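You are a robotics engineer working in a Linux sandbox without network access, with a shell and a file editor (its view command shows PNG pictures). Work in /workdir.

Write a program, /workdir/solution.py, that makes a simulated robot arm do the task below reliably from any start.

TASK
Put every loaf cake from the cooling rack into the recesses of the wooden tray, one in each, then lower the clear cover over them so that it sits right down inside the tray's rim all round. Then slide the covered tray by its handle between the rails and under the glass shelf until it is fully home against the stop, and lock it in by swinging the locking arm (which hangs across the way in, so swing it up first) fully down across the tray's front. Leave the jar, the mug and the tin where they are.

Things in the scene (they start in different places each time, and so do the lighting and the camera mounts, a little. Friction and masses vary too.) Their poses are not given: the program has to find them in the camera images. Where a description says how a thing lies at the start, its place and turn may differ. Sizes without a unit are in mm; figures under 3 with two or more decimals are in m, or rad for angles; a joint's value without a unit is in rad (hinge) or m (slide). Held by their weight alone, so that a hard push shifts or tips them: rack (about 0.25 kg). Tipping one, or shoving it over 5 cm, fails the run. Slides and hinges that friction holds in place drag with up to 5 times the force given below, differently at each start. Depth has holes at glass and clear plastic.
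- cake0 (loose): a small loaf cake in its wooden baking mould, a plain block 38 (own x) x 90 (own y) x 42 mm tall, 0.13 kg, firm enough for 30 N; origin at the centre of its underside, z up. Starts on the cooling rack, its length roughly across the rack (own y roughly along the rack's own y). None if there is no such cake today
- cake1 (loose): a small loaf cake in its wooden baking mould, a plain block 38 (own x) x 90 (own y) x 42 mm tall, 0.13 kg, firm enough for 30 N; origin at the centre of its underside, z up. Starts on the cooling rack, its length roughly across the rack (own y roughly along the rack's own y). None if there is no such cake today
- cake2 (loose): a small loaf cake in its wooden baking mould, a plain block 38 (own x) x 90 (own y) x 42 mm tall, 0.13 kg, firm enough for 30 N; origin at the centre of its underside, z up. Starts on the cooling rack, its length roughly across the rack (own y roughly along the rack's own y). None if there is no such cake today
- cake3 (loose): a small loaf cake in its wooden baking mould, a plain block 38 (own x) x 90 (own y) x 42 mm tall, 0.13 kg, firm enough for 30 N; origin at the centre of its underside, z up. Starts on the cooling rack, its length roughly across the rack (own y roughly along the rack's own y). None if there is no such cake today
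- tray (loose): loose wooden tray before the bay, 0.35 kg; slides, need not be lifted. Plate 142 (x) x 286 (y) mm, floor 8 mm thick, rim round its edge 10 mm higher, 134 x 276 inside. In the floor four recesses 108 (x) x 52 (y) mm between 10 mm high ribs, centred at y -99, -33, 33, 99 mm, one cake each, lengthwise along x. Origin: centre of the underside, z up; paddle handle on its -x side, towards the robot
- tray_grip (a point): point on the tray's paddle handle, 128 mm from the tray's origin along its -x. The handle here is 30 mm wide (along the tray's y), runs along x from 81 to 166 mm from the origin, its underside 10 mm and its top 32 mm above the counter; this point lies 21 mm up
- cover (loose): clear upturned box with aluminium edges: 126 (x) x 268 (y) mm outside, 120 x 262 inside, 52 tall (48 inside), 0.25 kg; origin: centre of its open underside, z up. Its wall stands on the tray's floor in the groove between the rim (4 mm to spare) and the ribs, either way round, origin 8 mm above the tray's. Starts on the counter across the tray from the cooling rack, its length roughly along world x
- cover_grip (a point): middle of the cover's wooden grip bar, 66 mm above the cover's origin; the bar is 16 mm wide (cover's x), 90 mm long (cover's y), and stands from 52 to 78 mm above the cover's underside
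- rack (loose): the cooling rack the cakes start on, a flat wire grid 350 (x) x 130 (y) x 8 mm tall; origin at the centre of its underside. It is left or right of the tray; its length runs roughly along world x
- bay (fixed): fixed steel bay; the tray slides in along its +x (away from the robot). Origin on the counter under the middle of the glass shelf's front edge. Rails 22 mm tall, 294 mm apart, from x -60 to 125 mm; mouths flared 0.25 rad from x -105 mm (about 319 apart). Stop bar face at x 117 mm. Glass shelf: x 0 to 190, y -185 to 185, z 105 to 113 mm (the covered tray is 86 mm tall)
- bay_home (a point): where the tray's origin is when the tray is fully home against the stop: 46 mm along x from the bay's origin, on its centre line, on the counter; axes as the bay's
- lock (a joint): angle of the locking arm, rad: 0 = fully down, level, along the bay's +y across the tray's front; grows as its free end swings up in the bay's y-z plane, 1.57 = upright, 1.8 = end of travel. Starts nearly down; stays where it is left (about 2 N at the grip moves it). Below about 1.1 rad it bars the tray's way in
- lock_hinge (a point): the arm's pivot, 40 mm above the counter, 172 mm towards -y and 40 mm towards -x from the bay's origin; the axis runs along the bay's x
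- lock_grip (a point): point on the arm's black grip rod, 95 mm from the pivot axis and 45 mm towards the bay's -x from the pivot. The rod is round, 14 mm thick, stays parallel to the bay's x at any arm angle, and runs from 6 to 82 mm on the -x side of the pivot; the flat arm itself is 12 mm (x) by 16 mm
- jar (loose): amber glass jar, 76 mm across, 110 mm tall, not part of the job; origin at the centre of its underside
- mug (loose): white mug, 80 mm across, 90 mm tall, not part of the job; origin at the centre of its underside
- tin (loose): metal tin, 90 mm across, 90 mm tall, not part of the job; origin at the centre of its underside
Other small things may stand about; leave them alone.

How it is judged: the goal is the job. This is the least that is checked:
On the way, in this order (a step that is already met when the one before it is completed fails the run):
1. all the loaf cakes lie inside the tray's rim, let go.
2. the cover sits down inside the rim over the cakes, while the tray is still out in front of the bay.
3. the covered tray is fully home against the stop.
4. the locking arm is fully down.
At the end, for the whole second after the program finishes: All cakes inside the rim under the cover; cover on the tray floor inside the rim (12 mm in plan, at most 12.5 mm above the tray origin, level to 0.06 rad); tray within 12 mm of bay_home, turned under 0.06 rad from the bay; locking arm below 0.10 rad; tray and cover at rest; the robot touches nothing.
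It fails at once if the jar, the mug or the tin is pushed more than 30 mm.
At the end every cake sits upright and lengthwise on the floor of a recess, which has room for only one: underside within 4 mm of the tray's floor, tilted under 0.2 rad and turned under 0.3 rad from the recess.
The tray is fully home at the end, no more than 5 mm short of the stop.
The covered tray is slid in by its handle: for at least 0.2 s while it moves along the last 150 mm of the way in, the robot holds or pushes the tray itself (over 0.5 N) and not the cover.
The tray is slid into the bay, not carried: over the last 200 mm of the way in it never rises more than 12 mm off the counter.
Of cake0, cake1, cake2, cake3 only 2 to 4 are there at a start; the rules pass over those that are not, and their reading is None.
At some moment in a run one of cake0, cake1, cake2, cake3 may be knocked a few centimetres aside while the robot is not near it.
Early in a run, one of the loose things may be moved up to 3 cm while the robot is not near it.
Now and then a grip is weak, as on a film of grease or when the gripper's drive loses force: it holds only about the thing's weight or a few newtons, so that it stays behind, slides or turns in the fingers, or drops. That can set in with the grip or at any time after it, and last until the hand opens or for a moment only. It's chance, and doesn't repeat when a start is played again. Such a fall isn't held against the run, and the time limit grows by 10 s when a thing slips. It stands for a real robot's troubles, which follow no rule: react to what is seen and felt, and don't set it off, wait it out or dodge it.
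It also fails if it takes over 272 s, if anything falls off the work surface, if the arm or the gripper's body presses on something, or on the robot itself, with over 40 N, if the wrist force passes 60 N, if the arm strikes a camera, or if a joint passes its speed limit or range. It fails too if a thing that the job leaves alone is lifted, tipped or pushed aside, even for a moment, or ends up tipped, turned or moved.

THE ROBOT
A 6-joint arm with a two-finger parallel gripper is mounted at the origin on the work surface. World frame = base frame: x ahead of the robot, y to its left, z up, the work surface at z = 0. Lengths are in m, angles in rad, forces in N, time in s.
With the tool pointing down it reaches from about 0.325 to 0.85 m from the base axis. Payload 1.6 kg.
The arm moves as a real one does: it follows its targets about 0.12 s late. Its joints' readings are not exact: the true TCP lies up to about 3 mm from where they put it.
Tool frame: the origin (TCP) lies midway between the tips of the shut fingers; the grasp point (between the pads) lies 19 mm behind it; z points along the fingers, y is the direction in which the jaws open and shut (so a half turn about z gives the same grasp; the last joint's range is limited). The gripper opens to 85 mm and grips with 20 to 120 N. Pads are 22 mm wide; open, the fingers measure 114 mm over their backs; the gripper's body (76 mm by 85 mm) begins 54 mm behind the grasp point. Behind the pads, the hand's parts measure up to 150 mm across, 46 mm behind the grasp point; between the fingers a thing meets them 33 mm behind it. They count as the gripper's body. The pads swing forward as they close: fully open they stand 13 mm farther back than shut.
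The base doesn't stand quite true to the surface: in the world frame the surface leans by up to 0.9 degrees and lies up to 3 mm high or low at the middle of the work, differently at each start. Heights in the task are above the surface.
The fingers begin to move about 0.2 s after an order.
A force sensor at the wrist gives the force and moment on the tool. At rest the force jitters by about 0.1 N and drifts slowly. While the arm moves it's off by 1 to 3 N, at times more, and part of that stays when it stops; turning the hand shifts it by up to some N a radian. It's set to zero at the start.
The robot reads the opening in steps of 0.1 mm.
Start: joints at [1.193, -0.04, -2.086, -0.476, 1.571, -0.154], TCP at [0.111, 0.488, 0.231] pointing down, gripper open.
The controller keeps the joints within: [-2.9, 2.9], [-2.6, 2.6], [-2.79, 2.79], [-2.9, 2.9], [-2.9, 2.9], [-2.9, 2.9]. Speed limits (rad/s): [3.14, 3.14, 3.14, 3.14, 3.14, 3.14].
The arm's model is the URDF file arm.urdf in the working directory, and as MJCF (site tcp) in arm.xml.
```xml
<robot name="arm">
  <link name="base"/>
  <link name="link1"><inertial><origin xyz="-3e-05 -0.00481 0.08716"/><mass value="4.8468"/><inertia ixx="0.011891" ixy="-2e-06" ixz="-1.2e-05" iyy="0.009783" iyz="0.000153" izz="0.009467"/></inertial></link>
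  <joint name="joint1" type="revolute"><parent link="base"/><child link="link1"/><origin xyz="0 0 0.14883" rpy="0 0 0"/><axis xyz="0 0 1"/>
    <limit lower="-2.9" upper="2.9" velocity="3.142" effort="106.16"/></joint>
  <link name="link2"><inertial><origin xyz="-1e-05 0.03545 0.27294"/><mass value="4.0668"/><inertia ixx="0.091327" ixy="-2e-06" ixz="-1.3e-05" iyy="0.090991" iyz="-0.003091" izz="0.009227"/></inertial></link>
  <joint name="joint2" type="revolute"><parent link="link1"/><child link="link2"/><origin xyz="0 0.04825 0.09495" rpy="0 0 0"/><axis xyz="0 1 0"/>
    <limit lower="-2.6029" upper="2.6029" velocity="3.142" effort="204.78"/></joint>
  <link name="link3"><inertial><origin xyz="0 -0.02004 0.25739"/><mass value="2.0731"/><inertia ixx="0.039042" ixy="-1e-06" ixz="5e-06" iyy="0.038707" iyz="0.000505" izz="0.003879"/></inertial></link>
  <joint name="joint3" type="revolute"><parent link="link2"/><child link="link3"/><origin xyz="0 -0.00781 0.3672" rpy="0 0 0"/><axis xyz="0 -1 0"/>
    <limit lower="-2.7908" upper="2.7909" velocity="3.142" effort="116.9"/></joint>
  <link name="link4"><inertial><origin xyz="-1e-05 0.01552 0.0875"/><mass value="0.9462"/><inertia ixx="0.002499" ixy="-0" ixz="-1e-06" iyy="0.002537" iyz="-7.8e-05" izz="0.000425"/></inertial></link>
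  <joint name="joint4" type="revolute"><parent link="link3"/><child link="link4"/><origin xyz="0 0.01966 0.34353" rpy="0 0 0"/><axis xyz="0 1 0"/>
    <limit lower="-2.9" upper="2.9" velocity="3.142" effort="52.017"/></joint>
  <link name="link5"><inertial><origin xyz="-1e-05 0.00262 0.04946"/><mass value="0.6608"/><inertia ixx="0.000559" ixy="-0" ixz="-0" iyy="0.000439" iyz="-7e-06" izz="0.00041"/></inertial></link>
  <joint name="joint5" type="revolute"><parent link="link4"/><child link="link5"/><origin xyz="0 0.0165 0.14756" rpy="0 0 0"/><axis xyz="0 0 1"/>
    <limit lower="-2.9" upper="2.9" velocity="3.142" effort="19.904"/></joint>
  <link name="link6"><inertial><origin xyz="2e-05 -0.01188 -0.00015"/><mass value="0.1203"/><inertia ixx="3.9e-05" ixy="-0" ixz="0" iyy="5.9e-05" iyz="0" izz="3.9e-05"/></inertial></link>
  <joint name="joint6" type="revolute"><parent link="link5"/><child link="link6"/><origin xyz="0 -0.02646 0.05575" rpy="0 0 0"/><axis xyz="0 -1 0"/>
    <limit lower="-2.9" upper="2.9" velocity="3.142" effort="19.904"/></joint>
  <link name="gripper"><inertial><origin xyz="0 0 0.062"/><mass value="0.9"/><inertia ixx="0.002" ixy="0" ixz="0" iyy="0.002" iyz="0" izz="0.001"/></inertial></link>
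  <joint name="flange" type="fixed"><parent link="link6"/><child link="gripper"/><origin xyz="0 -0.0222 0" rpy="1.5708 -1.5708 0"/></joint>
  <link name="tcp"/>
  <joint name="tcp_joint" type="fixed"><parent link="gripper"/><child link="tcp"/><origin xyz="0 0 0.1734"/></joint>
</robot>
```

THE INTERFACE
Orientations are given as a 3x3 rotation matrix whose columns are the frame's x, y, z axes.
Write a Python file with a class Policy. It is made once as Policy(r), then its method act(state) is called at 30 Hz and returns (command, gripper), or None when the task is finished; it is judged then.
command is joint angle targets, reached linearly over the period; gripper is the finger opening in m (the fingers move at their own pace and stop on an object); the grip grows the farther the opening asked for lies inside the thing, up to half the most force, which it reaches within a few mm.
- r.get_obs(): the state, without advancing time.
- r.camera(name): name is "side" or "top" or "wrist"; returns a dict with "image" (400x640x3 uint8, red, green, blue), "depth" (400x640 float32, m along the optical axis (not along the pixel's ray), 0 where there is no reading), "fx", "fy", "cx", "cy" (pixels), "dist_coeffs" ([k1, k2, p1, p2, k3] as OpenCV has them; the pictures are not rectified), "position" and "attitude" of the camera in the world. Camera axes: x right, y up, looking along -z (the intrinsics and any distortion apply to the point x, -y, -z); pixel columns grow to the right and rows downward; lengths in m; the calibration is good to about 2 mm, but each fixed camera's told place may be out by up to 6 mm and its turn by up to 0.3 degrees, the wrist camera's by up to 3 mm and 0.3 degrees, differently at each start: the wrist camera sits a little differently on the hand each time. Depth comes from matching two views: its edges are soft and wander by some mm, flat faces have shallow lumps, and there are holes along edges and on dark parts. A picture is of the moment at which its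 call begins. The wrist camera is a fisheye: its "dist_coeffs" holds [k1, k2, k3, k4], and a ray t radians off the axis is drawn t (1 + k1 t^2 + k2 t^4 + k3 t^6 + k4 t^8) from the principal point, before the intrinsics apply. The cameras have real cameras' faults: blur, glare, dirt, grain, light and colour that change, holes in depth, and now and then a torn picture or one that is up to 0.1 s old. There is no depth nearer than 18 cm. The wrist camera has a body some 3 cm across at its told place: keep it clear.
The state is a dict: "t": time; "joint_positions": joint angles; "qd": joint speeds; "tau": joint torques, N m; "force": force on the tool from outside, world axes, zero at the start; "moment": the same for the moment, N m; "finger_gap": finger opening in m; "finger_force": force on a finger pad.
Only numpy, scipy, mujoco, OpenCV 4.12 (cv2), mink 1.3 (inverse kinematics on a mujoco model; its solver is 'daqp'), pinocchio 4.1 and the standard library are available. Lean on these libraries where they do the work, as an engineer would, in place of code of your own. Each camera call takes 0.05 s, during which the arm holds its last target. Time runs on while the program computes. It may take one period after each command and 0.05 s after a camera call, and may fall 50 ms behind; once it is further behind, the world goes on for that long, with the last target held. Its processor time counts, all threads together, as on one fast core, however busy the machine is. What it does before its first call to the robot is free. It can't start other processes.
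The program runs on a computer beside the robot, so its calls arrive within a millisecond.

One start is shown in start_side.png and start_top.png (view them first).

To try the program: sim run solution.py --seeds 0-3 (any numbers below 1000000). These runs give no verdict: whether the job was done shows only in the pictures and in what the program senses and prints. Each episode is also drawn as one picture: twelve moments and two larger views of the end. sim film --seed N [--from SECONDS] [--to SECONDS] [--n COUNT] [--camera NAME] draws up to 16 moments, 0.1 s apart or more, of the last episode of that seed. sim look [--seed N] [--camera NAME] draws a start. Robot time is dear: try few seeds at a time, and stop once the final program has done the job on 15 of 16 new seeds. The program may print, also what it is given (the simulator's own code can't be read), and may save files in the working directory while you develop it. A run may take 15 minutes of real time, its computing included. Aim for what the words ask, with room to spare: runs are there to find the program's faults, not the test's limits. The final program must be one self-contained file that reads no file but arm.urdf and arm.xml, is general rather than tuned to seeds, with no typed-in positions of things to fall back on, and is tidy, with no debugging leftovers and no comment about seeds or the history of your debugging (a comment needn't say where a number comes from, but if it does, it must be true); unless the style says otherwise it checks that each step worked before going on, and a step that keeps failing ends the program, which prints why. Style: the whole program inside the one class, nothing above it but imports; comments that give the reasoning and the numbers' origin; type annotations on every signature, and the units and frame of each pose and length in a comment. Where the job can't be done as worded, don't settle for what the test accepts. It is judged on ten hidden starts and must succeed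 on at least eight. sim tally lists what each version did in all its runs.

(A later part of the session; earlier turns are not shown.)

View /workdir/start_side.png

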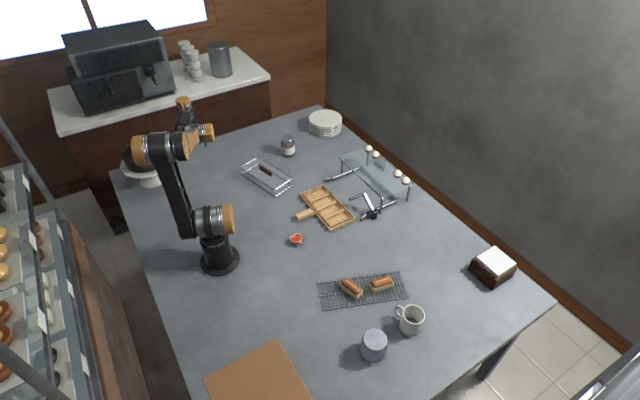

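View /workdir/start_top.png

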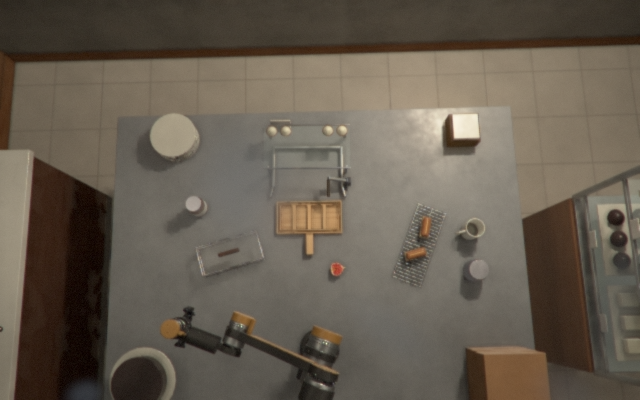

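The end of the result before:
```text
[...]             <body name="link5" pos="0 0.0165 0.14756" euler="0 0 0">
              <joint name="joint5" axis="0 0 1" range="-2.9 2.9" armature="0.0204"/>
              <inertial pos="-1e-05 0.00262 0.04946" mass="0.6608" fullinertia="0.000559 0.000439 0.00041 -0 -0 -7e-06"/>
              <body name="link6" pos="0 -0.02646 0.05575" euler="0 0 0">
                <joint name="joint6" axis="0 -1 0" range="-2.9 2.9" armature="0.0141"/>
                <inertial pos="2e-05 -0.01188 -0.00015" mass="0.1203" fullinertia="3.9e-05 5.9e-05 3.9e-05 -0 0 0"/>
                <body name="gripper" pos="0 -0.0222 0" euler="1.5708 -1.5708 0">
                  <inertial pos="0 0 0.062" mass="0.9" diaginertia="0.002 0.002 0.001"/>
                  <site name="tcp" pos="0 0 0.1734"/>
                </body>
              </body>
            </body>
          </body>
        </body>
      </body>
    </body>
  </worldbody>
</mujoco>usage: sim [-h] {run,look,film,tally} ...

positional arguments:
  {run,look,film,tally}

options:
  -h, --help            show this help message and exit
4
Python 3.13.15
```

```bash
cd /workdir; sim run --help; sim look --help; sim film --help; sim tally; ls pics; python -c "import cv2, mink, scipy, mujoco; print(cv2.__version__, scipy.__version__, mujoco.__version__)"; pip list 2>/dev/null
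```

```bash
cd /workdir; for s in 1 2 3 4 5 6; do sim look --seed $s --camera top; done; sim look --seed 1 --camera wrist; ls pics
```

```text
usage: sim run [-h] [--seeds SEEDS] [--film] program

positional arguments:
  program

options:
  -h, --help     show this help message and exit
  --seeds SEEDS
  --film
usage: sim look [-h] [--seed SEED] [--camera CAMERA]

options:
  -h, --help       show this help message and exit
  --seed SEED
  --camera CAMERA
usage: sim film [-h] [--seed SEED] [--from START] [--to STOP] [--n N]
                [--camera CAMERA]

options:
  -h, --help       show this help message and exit
  --seed SEED
  --from START
  --to STOP
  --n N
  --camera CAMERA
no runs yet
4.12.0 1.16.1 3.10.0
```

```text
picture: /workdir/pics/look_1.png
picture: /workdir/pics/look_2.png
picture: /workdir/pics/look_3.png
picture: /workdir/pics/look_4.png
picture: /workdir/pics/look_5.png
picture: /workdir/pics/look_6.png
picture: /workdir/pics/look_7.png
look_1.png
look_2.png
look_3.png
look_4.png
look_5.png
look_6.png
look_7.png
```

```bash
cd /workdir; python -c "
import cv2,numpy as np
ims=[cv2.imread(f'pics/look_{i}.png') for i in range(1,7)]
print([i.shape for i in ims])
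cv2.imwrite('m.png',np.vstack([np.hstack(ims[i:i+2]) for i in (0,2,4)]))"
```

View /workdir/m.png

View /workdir/pics/look_7.png

```text
[(400, 640, 3), (400, 640, 3), (400, 640, 3), (400, 640, 3), (400, 640, 3), (400, 640, 3)]
```

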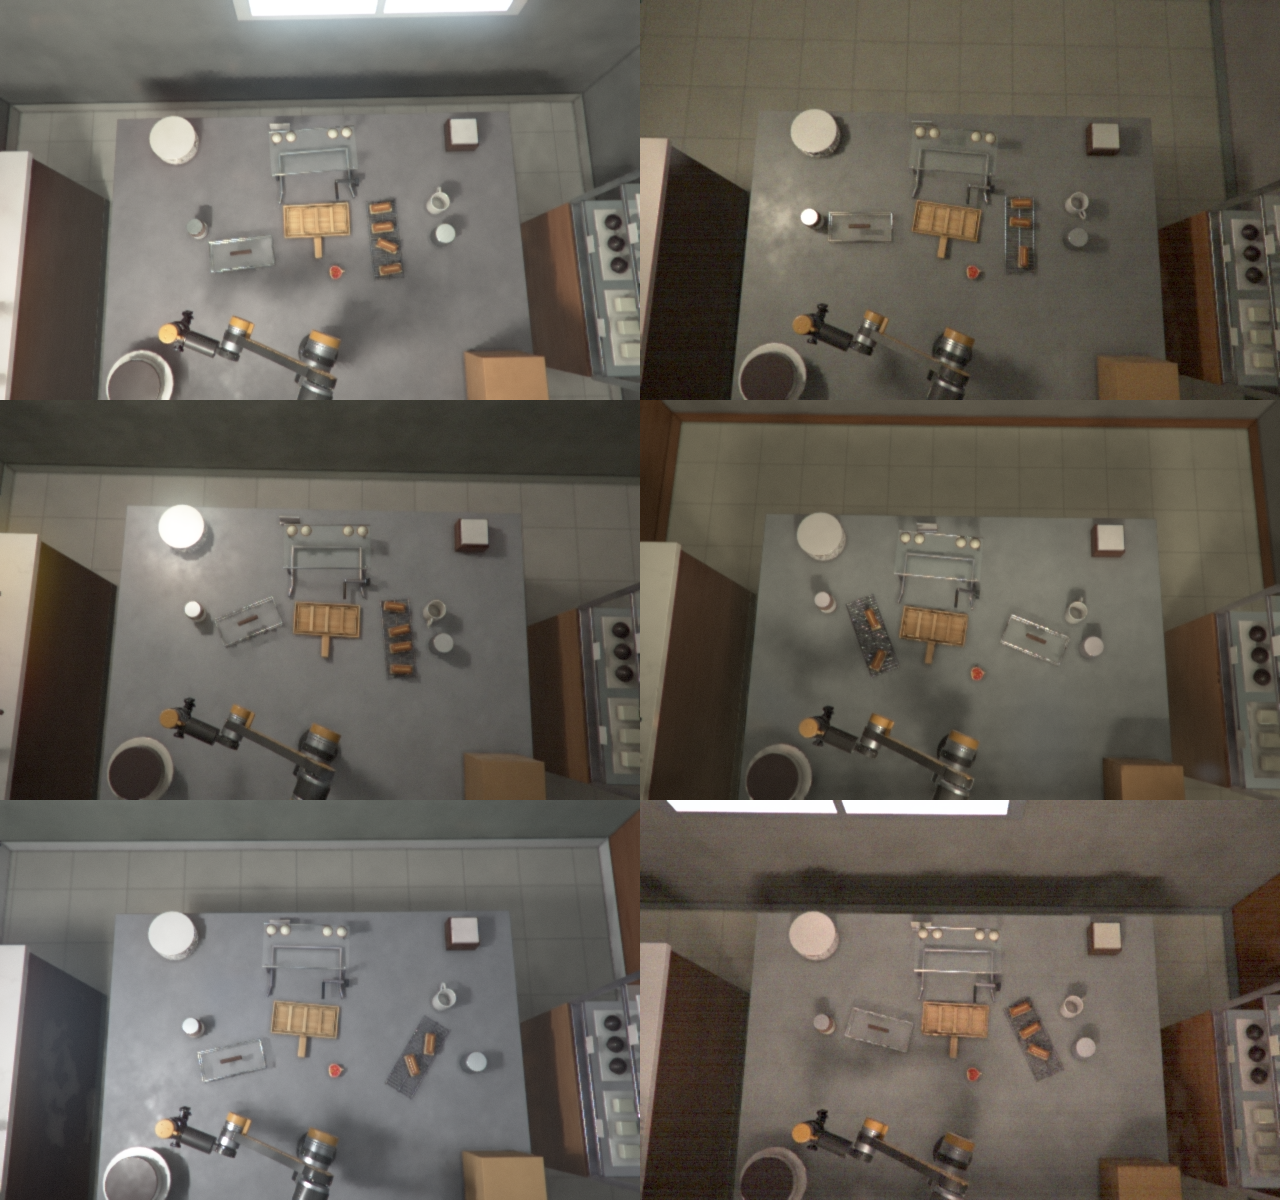

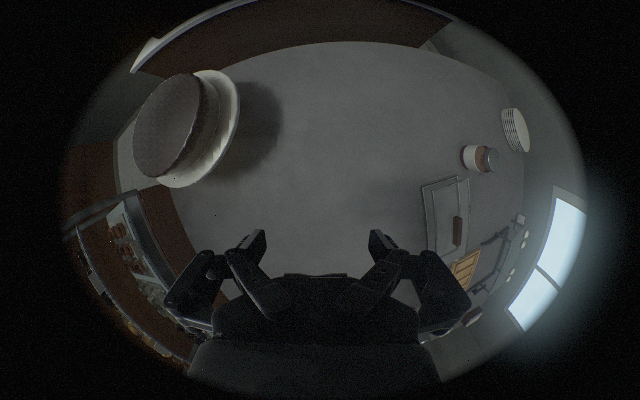

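```bash
cd /workdir; mkdir -p dev data; cat > dev/p0.py <<'E'
import numpy as np, pickle, mujoco
class Policy:
    def __init__(s,r):
        s.r=r
        np.set_printoptions(precision=4,suppress=True)
        m=mujoco.MjModel.from_xml_path('arm.xml'); d=mujoco.MjData(m)
        o=r.get_obs(); print(o)
        d.qpos[:]=o['joint_positions']; mujoco.mj_forward(m,d)
        p=d.site_xpos[0].copy(); R=d.site_xmat[0].reshape(3,3).copy(); print(p,R)
        out={}
        for n in ('top','side','wrist'):
            c=r.camera(n); out[n]=c
            print(n,{k:v for k,v in c.items() if k not in('image','depth')})
        print(R.T@(np.array(c['position'])-p), R.T@np.array(c['attitude']))
        pickle.dump(out,open('/workdir/data/p0.pkl','wb'))
        print(dir(r))
    def act(s,st): return None
E
sim run dev/p0.py --seeds 1
```

```text
seed 1: ran (1.45 s)
  peaks (forces smoothed over 0.04 s; joint_speed as a share of its limit): {'wrist_N': 0.02, 'joint_speed': 0.0}
  printed:
    {'t': 0.0, 'joint_positions': array([ 1.1944, -0.0398, -2.0864, -0.4734,  1.5725, -0.1538]), 'qd': array([-0.0001,  0.    , -0.0001,  0.0002,  0.0009,  0.0009]), 'tau': array([ -0.1699, -19.621 ,  19.7386,  -4.3249,   0.0184,   0.0343]), 'force': array([0., 0., 0.]), 'moment': array([0.0104, 0.0069, 0.0039]), 'finger_force': 0.0, 'finger_gap': 0.085347}
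    [0.1098 0.4873 0.2308] [[ 0.2208  0.9753 -0.0025]
     [ 0.9753 -0.2208 -0.0016]
     [-0.0021 -0.0021 -1.    ]]
    top {'fx': 493.22222222222223, 'fy': 493.22222222222223, 'cx': 314.9444444444444, 'cy': 219.16666666666666, 'dist_coeffs': array([0.0107, 0.    , 0.    , 0.    , 0.    ]), 'position': array([0.1783, 0.01  , 2.1379]), 'attitude': array([[-0.0199,  0.9843, -0.1752],
           [-0.9998, -0.0206, -0.0018],
           [-0.0054,  0.1751,  0.9845]])}
    side {'fx': 391.46, 'fy': 391.02, 'cx': 321.97, 'cy': 201.88, 'dist_coeffs': array([-0.0517,  0.0628,  0.0005,  0.001 , -0.0213]), 'position': array([-0.1827, -1.0783,  1.3398]), 'attitude': array([[ 0.8127,  0.4218, -0.402 ],
           [-0.5819,  0.5524, -0.5969],
           [-0.0297,  0.719 ,  0.6943]])}
    wrist {'fx': 180.91111111111113, 'fy': 161.01111111111112, 'cx': 319.3388888888889, 'cy': 203.19444444444443, 'dist_coeffs': array([-0.0148, -0.0311,  0.0097, -0.001 ]), 'position': array([0.1251, 0.5551, 0.3728]), 'attitude': array([[ 0.9752,  0.2122,  0.063 ],
           [-0.2213,  0.9384,  0.2653],
           [-0.0028, -0.2726,  0.9621]])}
    [ 0.0692 -0.0004 -0.1422] [[-0.0005  0.9627  0.2706]
     [ 1.      0.0003  0.0009]
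     [ 0.0007  0.2706 -0.9627]]
    ['MotionError', '__class__', '__delattr__', '__dict__', '__dir__', '__doc__', '__eq__', '__format__', '__ge__', '__getattribute__', '__getstate__', '__gt__', '__hash__', '__init__', '__init_subclass__', '__le__', '__lt__', '__module__', '__ne__', '__new__', '__reduce__', '__reduce_ex__', '__repr__', '__setattr__', '__sizeof__', '__str__', '__subclasshook__', '__weakref__', 'camera', 'get_obs']
1 run
```

```bash
cd /workdir; cat > dev/cam.py <<'E'
import numpy as np, cv2, pickle
F=np.diag([1.,-1,-1])
def K(c): return np.array([[c['fx'],0,c['cx']],[0,c['fy'],c['cy']],[0,0,1]])
def project(c,P):
    q=(np.asarray(P,float).reshape(-1,3)-c['position'])@np.asarray(c['attitude'])@F
    k=c['dist_coeffs']
    if len(k)==4:
        r=np.hypot(q[:,0],q[:,1])+1e-12; t=np.arctan2(r,q[:,2]); t2=t*t
        s=t*(1+t2*(k[0]+t2*(k[1]+t2*(k[2]+t2*k[3]))))/r
        return np.c_[c['fx']*s*q[:,0]+c['cx'],c['fy']*s*q[:,1]+c['cy']]
    return cv2.projectPoints(q,np.zeros(3),np.zeros(3),K(c),np.asarray(k))[0].reshape(-1,2)
def cloud(c):
    u,v=np.meshgrid(np.arange(640.),np.arange(400.)); uv=np.stack([u,v],-1).reshape(-1,1,2)
    k=np.asarray(c['dist_coeffs'])
    n=(cv2.fisheye.undistortPoints(uv,K(c),k) if len(k)==4 else cv2.undistortPoints(uv,K(c),k)).reshape(-1,2)
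    d=c['depth'].reshape(-1,1)
    P=(np.c_[n,np.ones(len(n))]*d)@F@np.asarray(c['attitude']).T+c['position']
    P[d[:,0]<=0]=np.nan
    return P.reshape(400,640,3)
def ortho(c,x0,x1,y0,y1,z,res,img=None):
    X,Y=np.meshgrid(np.arange(x1,x0,-res),np.arange(y1,y0,-res),indexing='ij')
    uv=project(c,np.c_[X.ravel(),Y.ravel(),np.full(X.size,z)]).reshape(*X.shape,2).astype(np.float32)
    return cv2.remap(c['image'] if img is None else img,uv[...,0],uv[...,1],cv2.INTER_CUBIC if img is None else cv2.INTER_NEAREST)
def hcol(z,lo=-0.02,hi=0.12):
    o=cv2.applyColorMap(np.uint8(np.clip(np.nan_to_num((z-lo)/(hi-lo)),0,1)*255),cv2.COLORMAP_TURBO); o[np.isnan(z)]=0; return o
E
python -c "
import sys; sys.path.insert(0,'dev')
from cam import *
D=pickle.load(open('data/p0.pkl','rb'))
o=[]
for n in ('top','side'):
    c=D[n]; P=cloud(c)
    a=ortho(c,0.1,1.0,-0.7,0.7,0.02,0.002)[...,::-1]; b=ortho(c,0.1,1.0,-0.7,0.7,0.02,0.002,hcol(P[...,2]))
    o.append(np.hstack([a,b]))
c=D['wrist']; P=cloud(c)
o.append(np.hstack([c['image'][...,::-1],hcol(P[...,2]),np.zeros((400,o[0].shape[1]-1280,3),np.uint8)]))
cv2.imwrite('m.png',np.vstack(o))"
```

View /workdir/m.png

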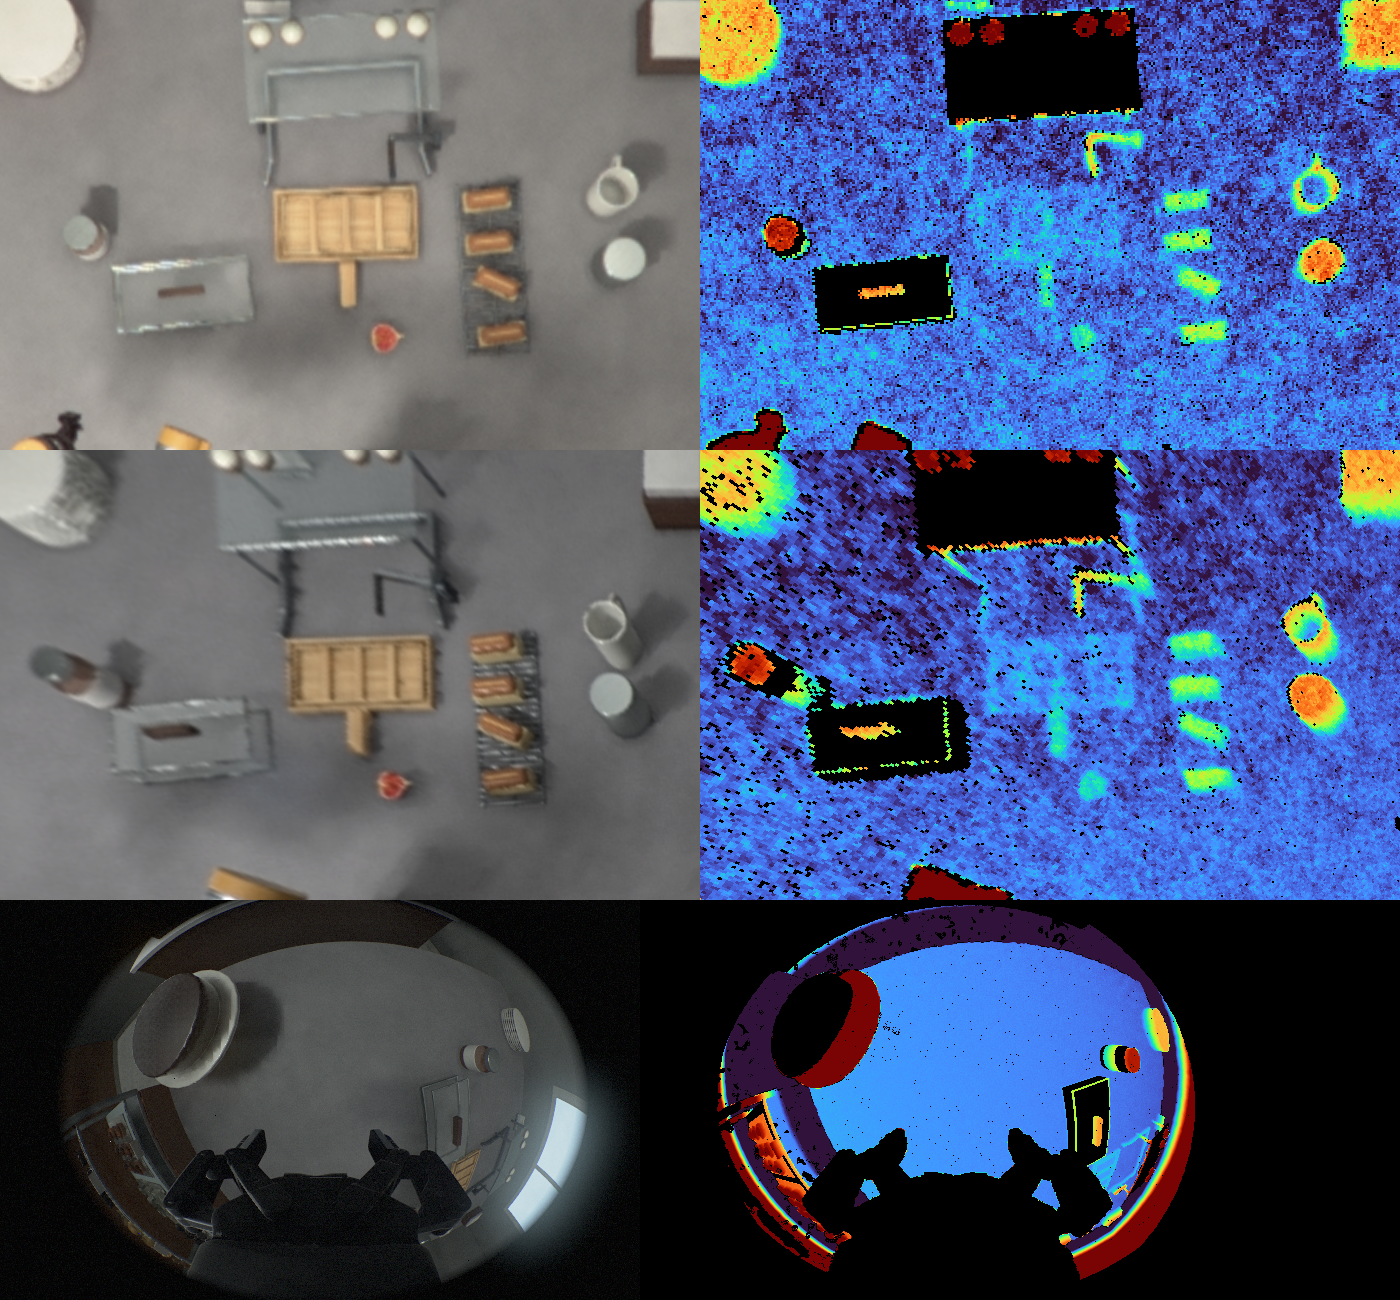

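```bash
cd /workdir; cat > dev/p1.py <<'E'
import numpy as np, pickle, mujoco, mink, time, os
class Policy:
    def __init__(s,r):
        s.r=r
        np.set_printoptions(precision=4,suppress=True)
        s.m=mujoco.MjModel.from_xml_path('arm.xml'); s.cfg=mink.Configuration(s.m)
        s.task=mink.FrameTask('tcp','site',1.0,1.0)
        s.st=r.get_obs(); s.q=s.st['joint_positions'].copy()
        s.p,R=s.fk(s.q); s.yaw=np.arctan2(R[1,0],R[0,0]); s.g=s.run(); s.out=[]; s.log=[]
    def fk(s,q):
        s.cfg.update(q); T=s.cfg.get_transform_frame_to_world('tcp','site').as_matrix(); return T[:3,3].copy(),T[:3,:3].copy()
    def ik(s,p,yaw):
        c,n=np.cos(yaw),np.sin(yaw); T=np.eye(4); T[:3,:3]=[[c,n,0],[n,-c,0],[0,0,-1]]; T[:3,3]=p
        s.task.set_target(mink.SE3.from_matrix(T)); s.cfg.update(s.q)
        for i in range(3):
            s.cfg.integrate_inplace(mink.solve_ik(s.cfg,[s.task],1.0,'daqp',damping=1e-8),1.0)
        s.q=s.cfg.q.copy(); return s.q
    def move(s,p,yaw):
        p=np.array(p); a=np.array([np.hypot(*s.p[:2]),np.arctan2(s.p[1],s.p[0]),s.p[2],s.yaw]); b=np.array([np.hypot(*p[:2]),np.arctan2(p[1],p[0]),p[2],yaw])
        T=max(0.6,np.linalg.norm(p-s.p)/0.3,abs(yaw-s.yaw)/1.1); n=int(T*30)
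        for i in range(1,n+1):
            u=i/n; u=u**3*(10-15*u+6*u*u); v=a+(b-a)*u
            yield s.ik([v[0]*np.cos(v[1]),v[0]*np.sin(v[1]),v[2]],v[3]),0.085
        s.p=p; s.yaw=yaw
        for i in range(12): yield s.q,0.085
    def run(s):
        s.out.append(dict(top=s.r.camera('top'),side=s.r.camera('side')))
        for x,y,z,yaw in [(0.42,0.33,0.28,0.7),(0.47,0.38,0.17,1.57),(0.55,0.07,0.14,1.57),(0.5,0,0.30,0),(0.48,0,0.13,0),(0.62,-0.0,0.17,0),(0.55,-0.07,0.14,-1.57),(0.6,0,0.14,-2.8),(0.42,-0.33,0.28,-0.7),(0.47,-0.36,0.17,-1.57)]:
            yield from s.move([x,y,z],yaw) if yaw not in(1.57,-1.57) else s.move([x,y-np.sign(yaw)*0.11,z],yaw)
            c=s.r.camera('wrist'); c2=s.r.camera('wrist'); q=s.st['joint_positions']; p,R=s.fk(q)
            print(round(s.st['t'],2),(q-s.q)*1000,(p-s.p)*1000,R.T@(c['position']-p),s.st['force'])
            s.out.append(dict(c=c,c2=c2,q=q,p=p,R=R))
        i=0
        while os.path.exists(f'/workdir/data/s{i}.pkl'): i+=1
        pickle.dump(s.out,open(f'/workdir/data/s{i}.pkl','wb')); print('saved',i)
    def act(s,st):
        s.st=st; return next(s.g,None)
E
sim run dev/p1.py --seeds 1; sim run dev/p1.py --seeds 4
```

```text
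seed 1: ran (17.17 s)
  peaks (forces smoothed over 0.04 s; joint_speed as a share of its limit): {'wrist_N': 2.49, 'joint_speed': 0.87}
  printed:
    1.67 [ 2.6049 -0.3497 -0.143  -0.0962 -0.6448  0.1733] [-0.8228  0.9497  0.1288] [ 0.0692 -0.0004 -0.1422] [-0.4051  0.1563  0.0293]
    2.93 [ 1.1197 -0.2384  1.005   0.5762 -0.8648 -0.2179] [0.0723 0.4693 0.486 ] [ 0.0692 -0.0004 -0.1422] [-0.273   0.2647  0.245 ]
    4.5 [ 0.045  -0.0823  0.0069  0.0057 -0.5953 -0.0208] [-0.0158 -0.1067  0.0469] [ 0.0692 -0.0004 -0.1422] [0.1717 0.3772 0.2808]
    6.4 [ 0.6706  0.4366 -0.6907 -0.3109  1.0032  0.3523] [-0.0846  0.5738 -0.5224] [ 0.0692 -0.0004 -0.1422] [-0.9395  0.149   0.0472]
    7.5 [-1.2059 -1.2504  1.1294  0.6341 -1.4276  0.4676] [ 0.4826 -0.9787  0.9523] [ 0.0692 -0.0004 -0.1422] [-0.89    0.2167  0.3303]
    8.6 [-0.1259 -0.3314 -1.1003 -0.5288  0.4105 -0.3573] [-0.3038  0.0516 -0.2231] [ 0.0692 -0.0004 -0.1422] [-0.9546  0.3795 -0.1199]
    10.5 [ 1.6419  0.4836  0.5247  0.3623  0.5607 -0.0231] [ 0.0515  1.0201 -0.1005] [ 0.0692 -0.0004 -0.1422] [-0.666   0.9673  0.1147]
    12.1 [-1.725  -0.6029 -0.621  -0.4563 -1.014  -0.0291] [-0.1425 -1.2436  0.1639] [ 0.0692 -0.0004 -0.1422] [-0.0011  1.1682 -0.2352]
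    14.5 [ 0.3346  0.3618 -0.0931 -0.0046  0.2097 -0.3671] [ 0.1326  0.1848 -0.2396] [ 0.0692 -0.0004 -0.1422] [-1.0709  0.7969 -0.3106]
    15.77 [-0.8561 -0.9705  1.0143  0.5986  1.1377  0.2658] [ 0.2424 -0.4244  0.8684] [ 0.0692 -0.0004 -0.1422] [-0.6741  1.2675 -0.2282]
    saved 0
seed 1 drawn, picture: /workdir/pics/film_2_1.png
1 run
seed 4: ran (17.17 s)
  peaks (forces smoothed over 0.04 s; joint_speed as a share of its limit): {'wrist_N': 2.31, 'joint_speed': 0.87}
  printed:
    1.67 [ 1.0315 -0.356  -0.4876 -0.1306 -0.6392  0.1504] [-0.3955  0.2375 -0.0432] [ 0.0692 -0.0004 -0.1422] [-0.1463  0.3096  0.2001]
    2.93 [-0.4075 -0.2352  0.9868  0.5676 -0.7086 -0.2209] [ 0.4661 -0.219   0.4774] [ 0.0692 -0.0004 -0.1422] [-0.0283  0.2348  0.2461]
    4.5 [ 0.3223 -0.082   0.0091  0.0082 -0.4463 -0.0159] [0.0027 0.0781 0.0473] [ 0.0692 -0.0004 -0.1422] [ 0.315   0.0404 -0.2306]
    6.4 [ 0.2829  0.4366 -0.6889 -0.3116  1.004   0.3493] [-0.0837  0.38   -0.5212] [ 0.0692 -0.0004 -0.1422] [0.2744 0.2479 0.3568]
    7.5 [-0.6095 -1.2475  1.1322  0.6345 -1.4248  0.4727] [ 0.4841 -0.6917  0.952 ] [ 0.0692 -0.0004 -0.1422] [ 0.0807  0.7446 -0.0279]
    8.6 [-0.2907 -0.335  -1.0987 -0.5249  1.095  -0.3561] [-0.2849  0.1004 -0.2208] [ 0.0692 -0.0004 -0.1422] [ 0.1196  0.4014 -0.2624]
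    10.5 [ 1.6376  0.4885  0.5196  0.359   0.3198 -0.0243] [ 0.0461  0.9645 -0.1048] [ 0.0692 -0.0004 -0.1422] [ 0.4736  0.396  -0.0575]
    12.1 [-1.7257 -0.6005 -0.6207 -0.4551 -1.0513 -0.0298] [-0.144  -1.2522  0.1623] [ 0.0692 -0.0004 -0.1422] [ 0.8694  0.0736 -0.0212]
    14.5 [ 0.347   0.3635 -0.0936 -0.007   0.2234 -0.3719] [ 0.1391  0.1918 -0.2402] [ 0.0692 -0.0004 -0.1422] [0.2866 0.8027 0.1338]
    15.77 [-1.0396 -0.9706  1.0127  0.5969  1.1301  0.2617] [ 0.1952 -0.5119  0.8681] [ 0.0692 -0.0004 -0.1422] [0.5337 0.4862 0.1169]
    saved 1
seed 4 drawn, picture: /workdir/pics/film_3_4.png
1 run
```

```bash
cd /workdir; python -c "
import sys; sys.path.insert(0,'dev')
from cam import *
D=pickle.load(open('data/s0.pkl','rb'))
o=[]
for i in (2,3,5,6,10):
    c=D[i]['c']; P=cloud(c)
    o.append(np.hstack([c['image'][...,::-1],hcol(P[...,2],-0.01,0.09)]))
cv2.imwrite('m.png',np.vstack(o))"
```

View /workdir/m.png

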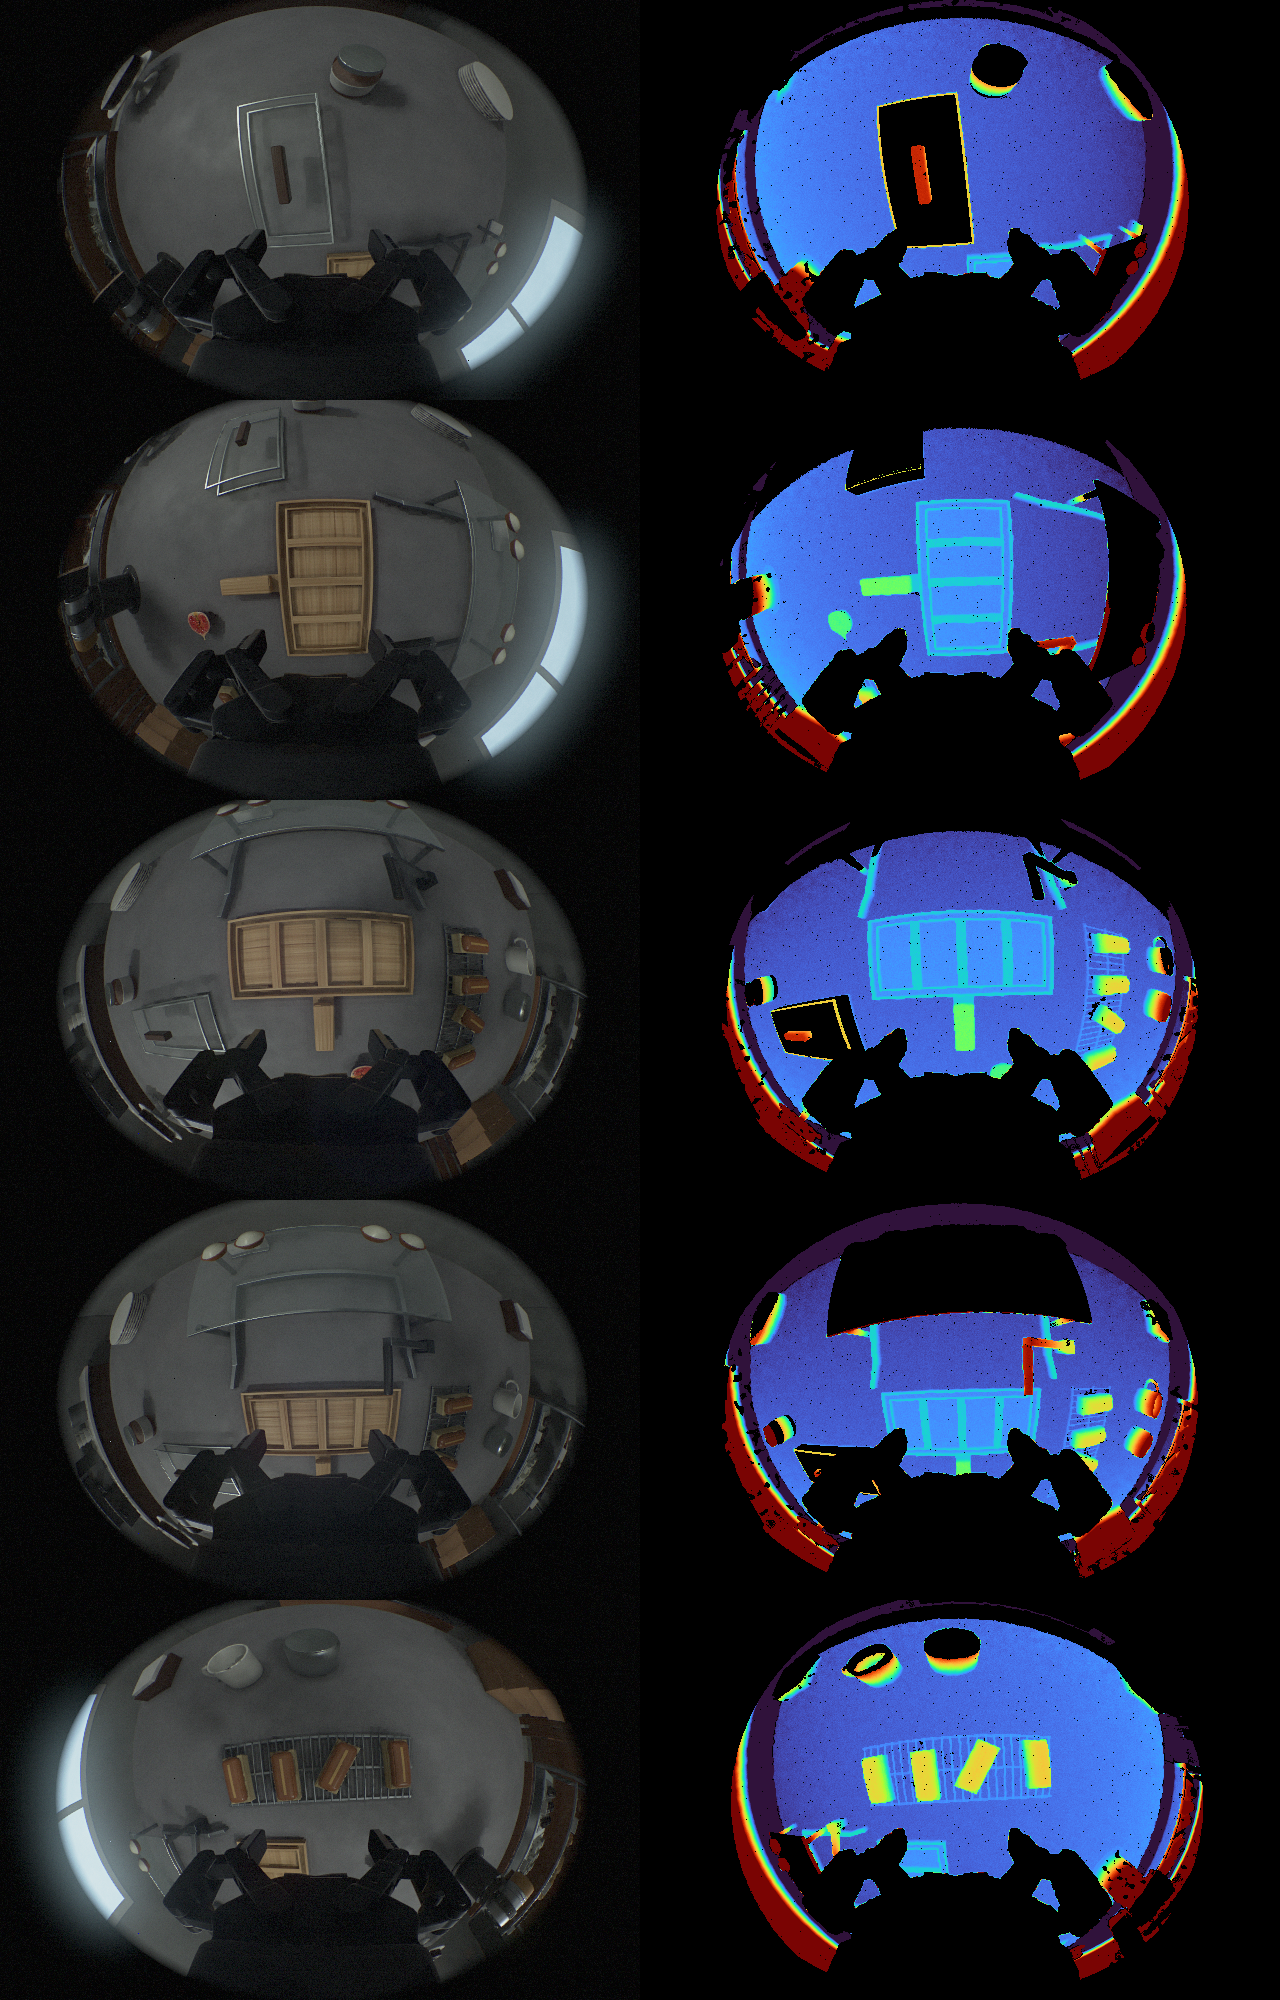

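```bash
cd /workdir; cat >> dev/cam.py <<'E'
def plane(P):
    Q=P.reshape(-1,3); Q=Q[np.isfinite(Q[:,0])]; Q=Q[(abs(Q[:,2])<0.025)&(Q[:,0]>0.15)&(Q[:,0]<0.9)&(abs(Q[:,1])<0.65)][::5]
    A=np.c_[Q[:,:2],np.ones(len(Q))]; w=np.ones(len(Q),bool)
    for t in (0.01,0.006,0.004,0.003,0.002,0.002):
        k=np.linalg.lstsq(A[w],Q[w,2],rcond=None)[0]; r=Q[:,2]-A@k; w=abs(r)<t
    return k,r[w].std()
def splat(P,k,x0,x1,y0,y1,res,sz=2):
    Q=P.reshape(-1,3); Q=Q[np.isfinite(Q[:,0])]; h=Q[:,2]-Q[:,:2]@k[:2]-k[2]
    i=((x1-Q[:,0])/res).astype(int); j=((y1-Q[:,1])/res).astype(int); H=np.full((int((x1-x0)/res),int((y1-y0)/res)),-1,np.float32)
    ok=(i>=0)&(j>=0)&(i<H.shape[0])&(j<H.shape[1]); np.maximum.at(H,(i[ok],j[ok]),h[ok]); H=cv2.dilate(H,np.ones((sz,sz))); H[H==-1]=np.nan; return H
E
python -c "
import sys; sys.path.insert(0,'dev')
from cam import *
np.set_printoptions(precision=4,suppress=True)
for f in (0,1):
  D=pickle.load(open(f'data/s{f}.pkl','rb'))
  for i in range(1,11):
    c=D[i]['c']; P=cloud(c); k,s=plane(P); print(i,k,round(s,4), round(k[2]+k[0]*0.55,4), c['position'])
D=pickle.load(open(f'data/s0.pkl','rb'))
o=[]
for i in (3,5,6,8):
    c=D[i]['c']; P=cloud(c); k,s=plane(P)
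    o.append(hcol(splat(P,k,0.36,0.86,-0.22,0.22,0.0007,3),-0.005,0.04))
cv2.imwrite('m.png',np.vstack([np.hstack(o[:2]),np.hstack(o[2:])]))"
```

View /workdir/m.png

```text
1 [-0.0126 -0.0005  0.0076] 0.0008 0.0007 [0.4716 0.3761 0.4223]
2 [-0.0123 -0.003   0.008 ] 0.0007 0.0012 [0.4695 0.3398 0.3126]
3 [-0.0129 -0.0041  0.0075] 0.0008 0.0004 [0.5496 0.0292 0.2822]
4 [-0.0123 -0.0006  0.0076] 0.0008 0.0008 [0.5692 0.0009 0.4416]
5 [-0.0123 -0.0006  0.0074] 0.0008 0.0006 [ 0.5495 -0.0004  0.2732]
6 [-0.0124 -0.0005  0.0074] 0.0007 0.0006 [0.6889 0.0004 0.3119]
7 [-0.0087 -0.001   0.0054] 0.0007 0.0006 [ 0.5507 -0.0283  0.282 ]
8 [-0.0089 -0.004   0.0053] 0.0008 0.0004 [ 0.5347 -0.0246  0.2823]
9 [-0.0121 -0.0009  0.0075] 0.0008 0.0009 [ 0.4734 -0.3741  0.4219]
10 [-0.0098 -0.0017  0.0061] 0.0008 0.0007 [ 0.4704 -0.3196  0.313 ]
1 [-0.0091 -0.0025  0.0067] 0.0008 0.0017 [0.4722 0.3753 0.4221]
2 [-0.0085 -0.0049  0.0068] 0.0008 0.0021 [0.47   0.339  0.3126]
3 [-0.0092 -0.0061  0.0062] 0.0008 0.0012 [0.5496 0.0294 0.2822]
4 [-0.009  -0.0025  0.0067] 0.0008 0.0018 [0.5692 0.0007 0.4416]
5 [-0.009  -0.0024  0.0063] 0.0007 0.0014 [ 0.5495 -0.0001  0.2732]
6 [-0.0089 -0.0024  0.0063] 0.0007 0.0014 [0.6889 0.0004 0.3119]
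7 [-0.0052 -0.0026  0.0042] 0.0008 0.0013 [ 0.5507 -0.0283  0.282 ]
8 [-0.005  -0.0055  0.0039] 0.0007 0.0011 [ 0.5347 -0.0246  0.2823]
9 [-0.0089 -0.0026  0.0067] 0.0008 0.0018 [ 0.4734 -0.3741  0.4219]
10 [-0.0063 -0.0033  0.005 ] 0.0007 0.0015 [ 0.4703 -0.3197  0.313 ]
```

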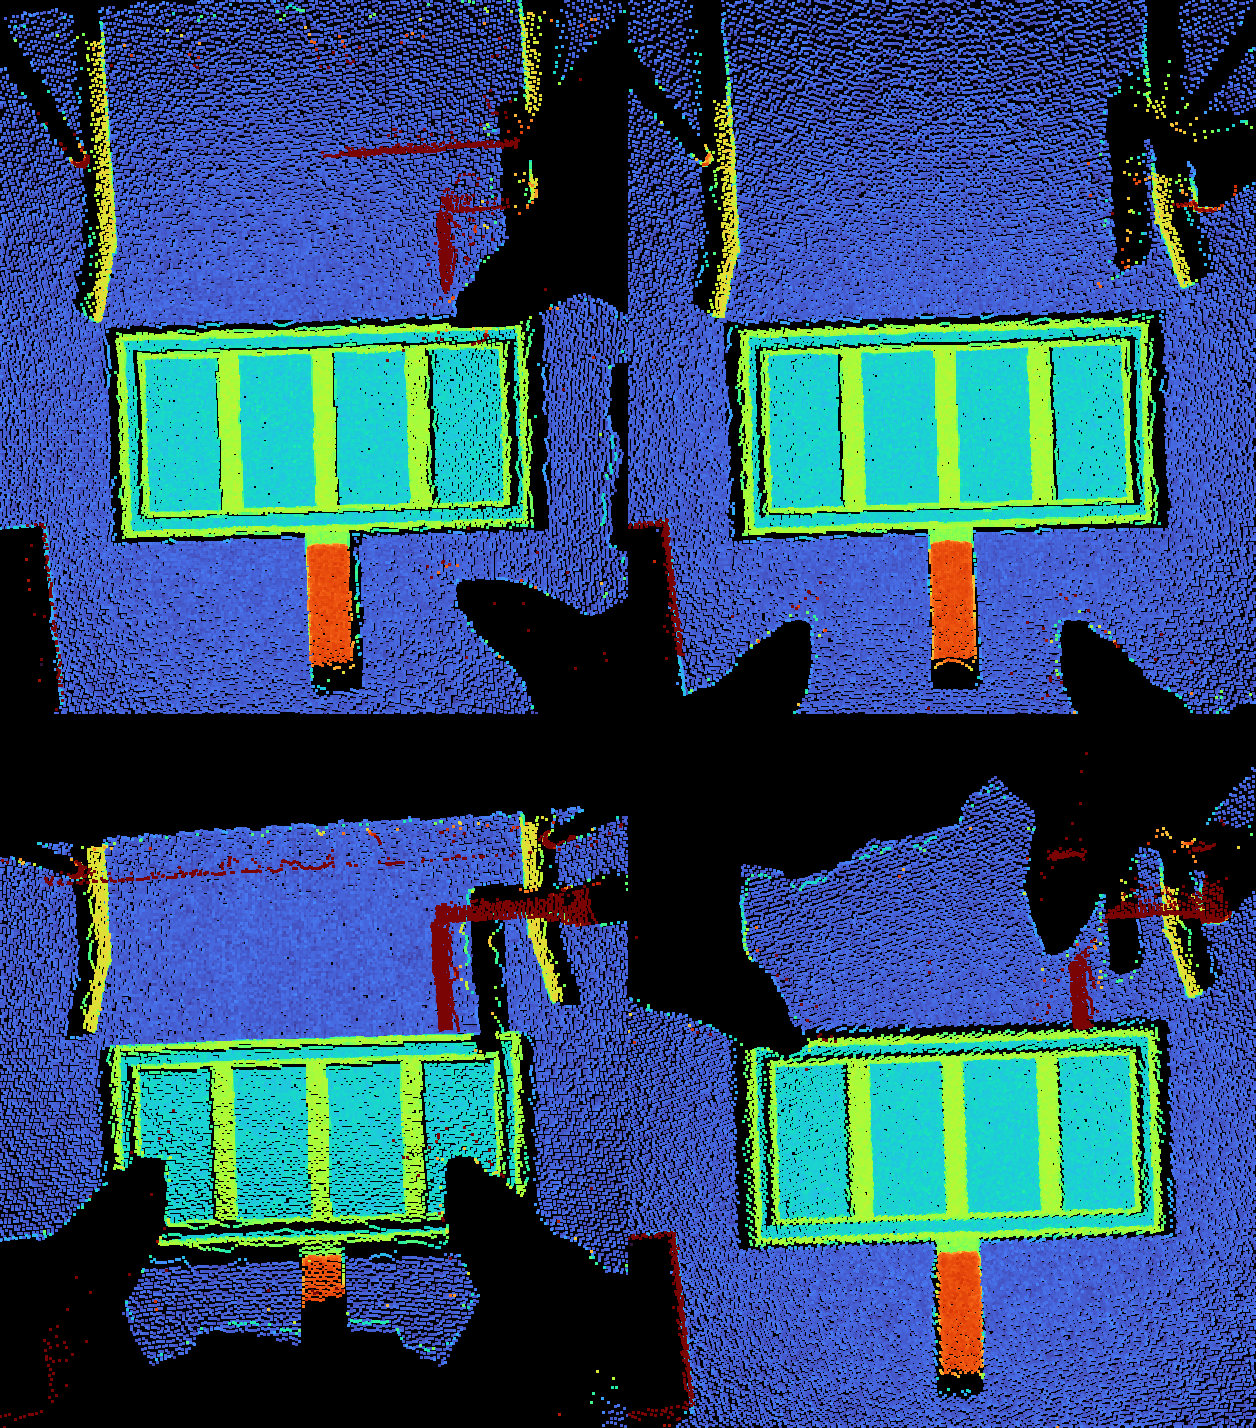

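```bash
cd /workdir; python -c "
import sys; sys.path.insert(0,'dev')
from cam import *
D=pickle.load(open(f'data/s0.pkl','rb')); E=pickle.load(open(f'data/s1.pkl','rb'))
o=[]
for c,(x0,y0) in ((D[10]['c'],(0.27,-0.52)),(E[2]['c'],(0.27,0.12)),(D[2]['c'],(0.22,0.14)),(E[6]['c'],(0.55,-0.15))):
    P=cloud(c); k,s=plane(P)
    a=ortho(c,x0,x0+0.4,y0,y0+0.4,0.05,0.0008)[...,::-1]; a=np.uint8(np.clip(a*1.7,0,255))
    b=hcol(splat(P,k,x0,x0+0.4,y0,y0+0.4,0.0008,3),-0.005,0.09)
    o.append(np.hstack([a[:499,:499],b[:499,:499]]))
cv2.imwrite('m.png',np.vstack([np.hstack(o[:2]),np.hstack(o[2:])]))"
```

View /workdir/m.png

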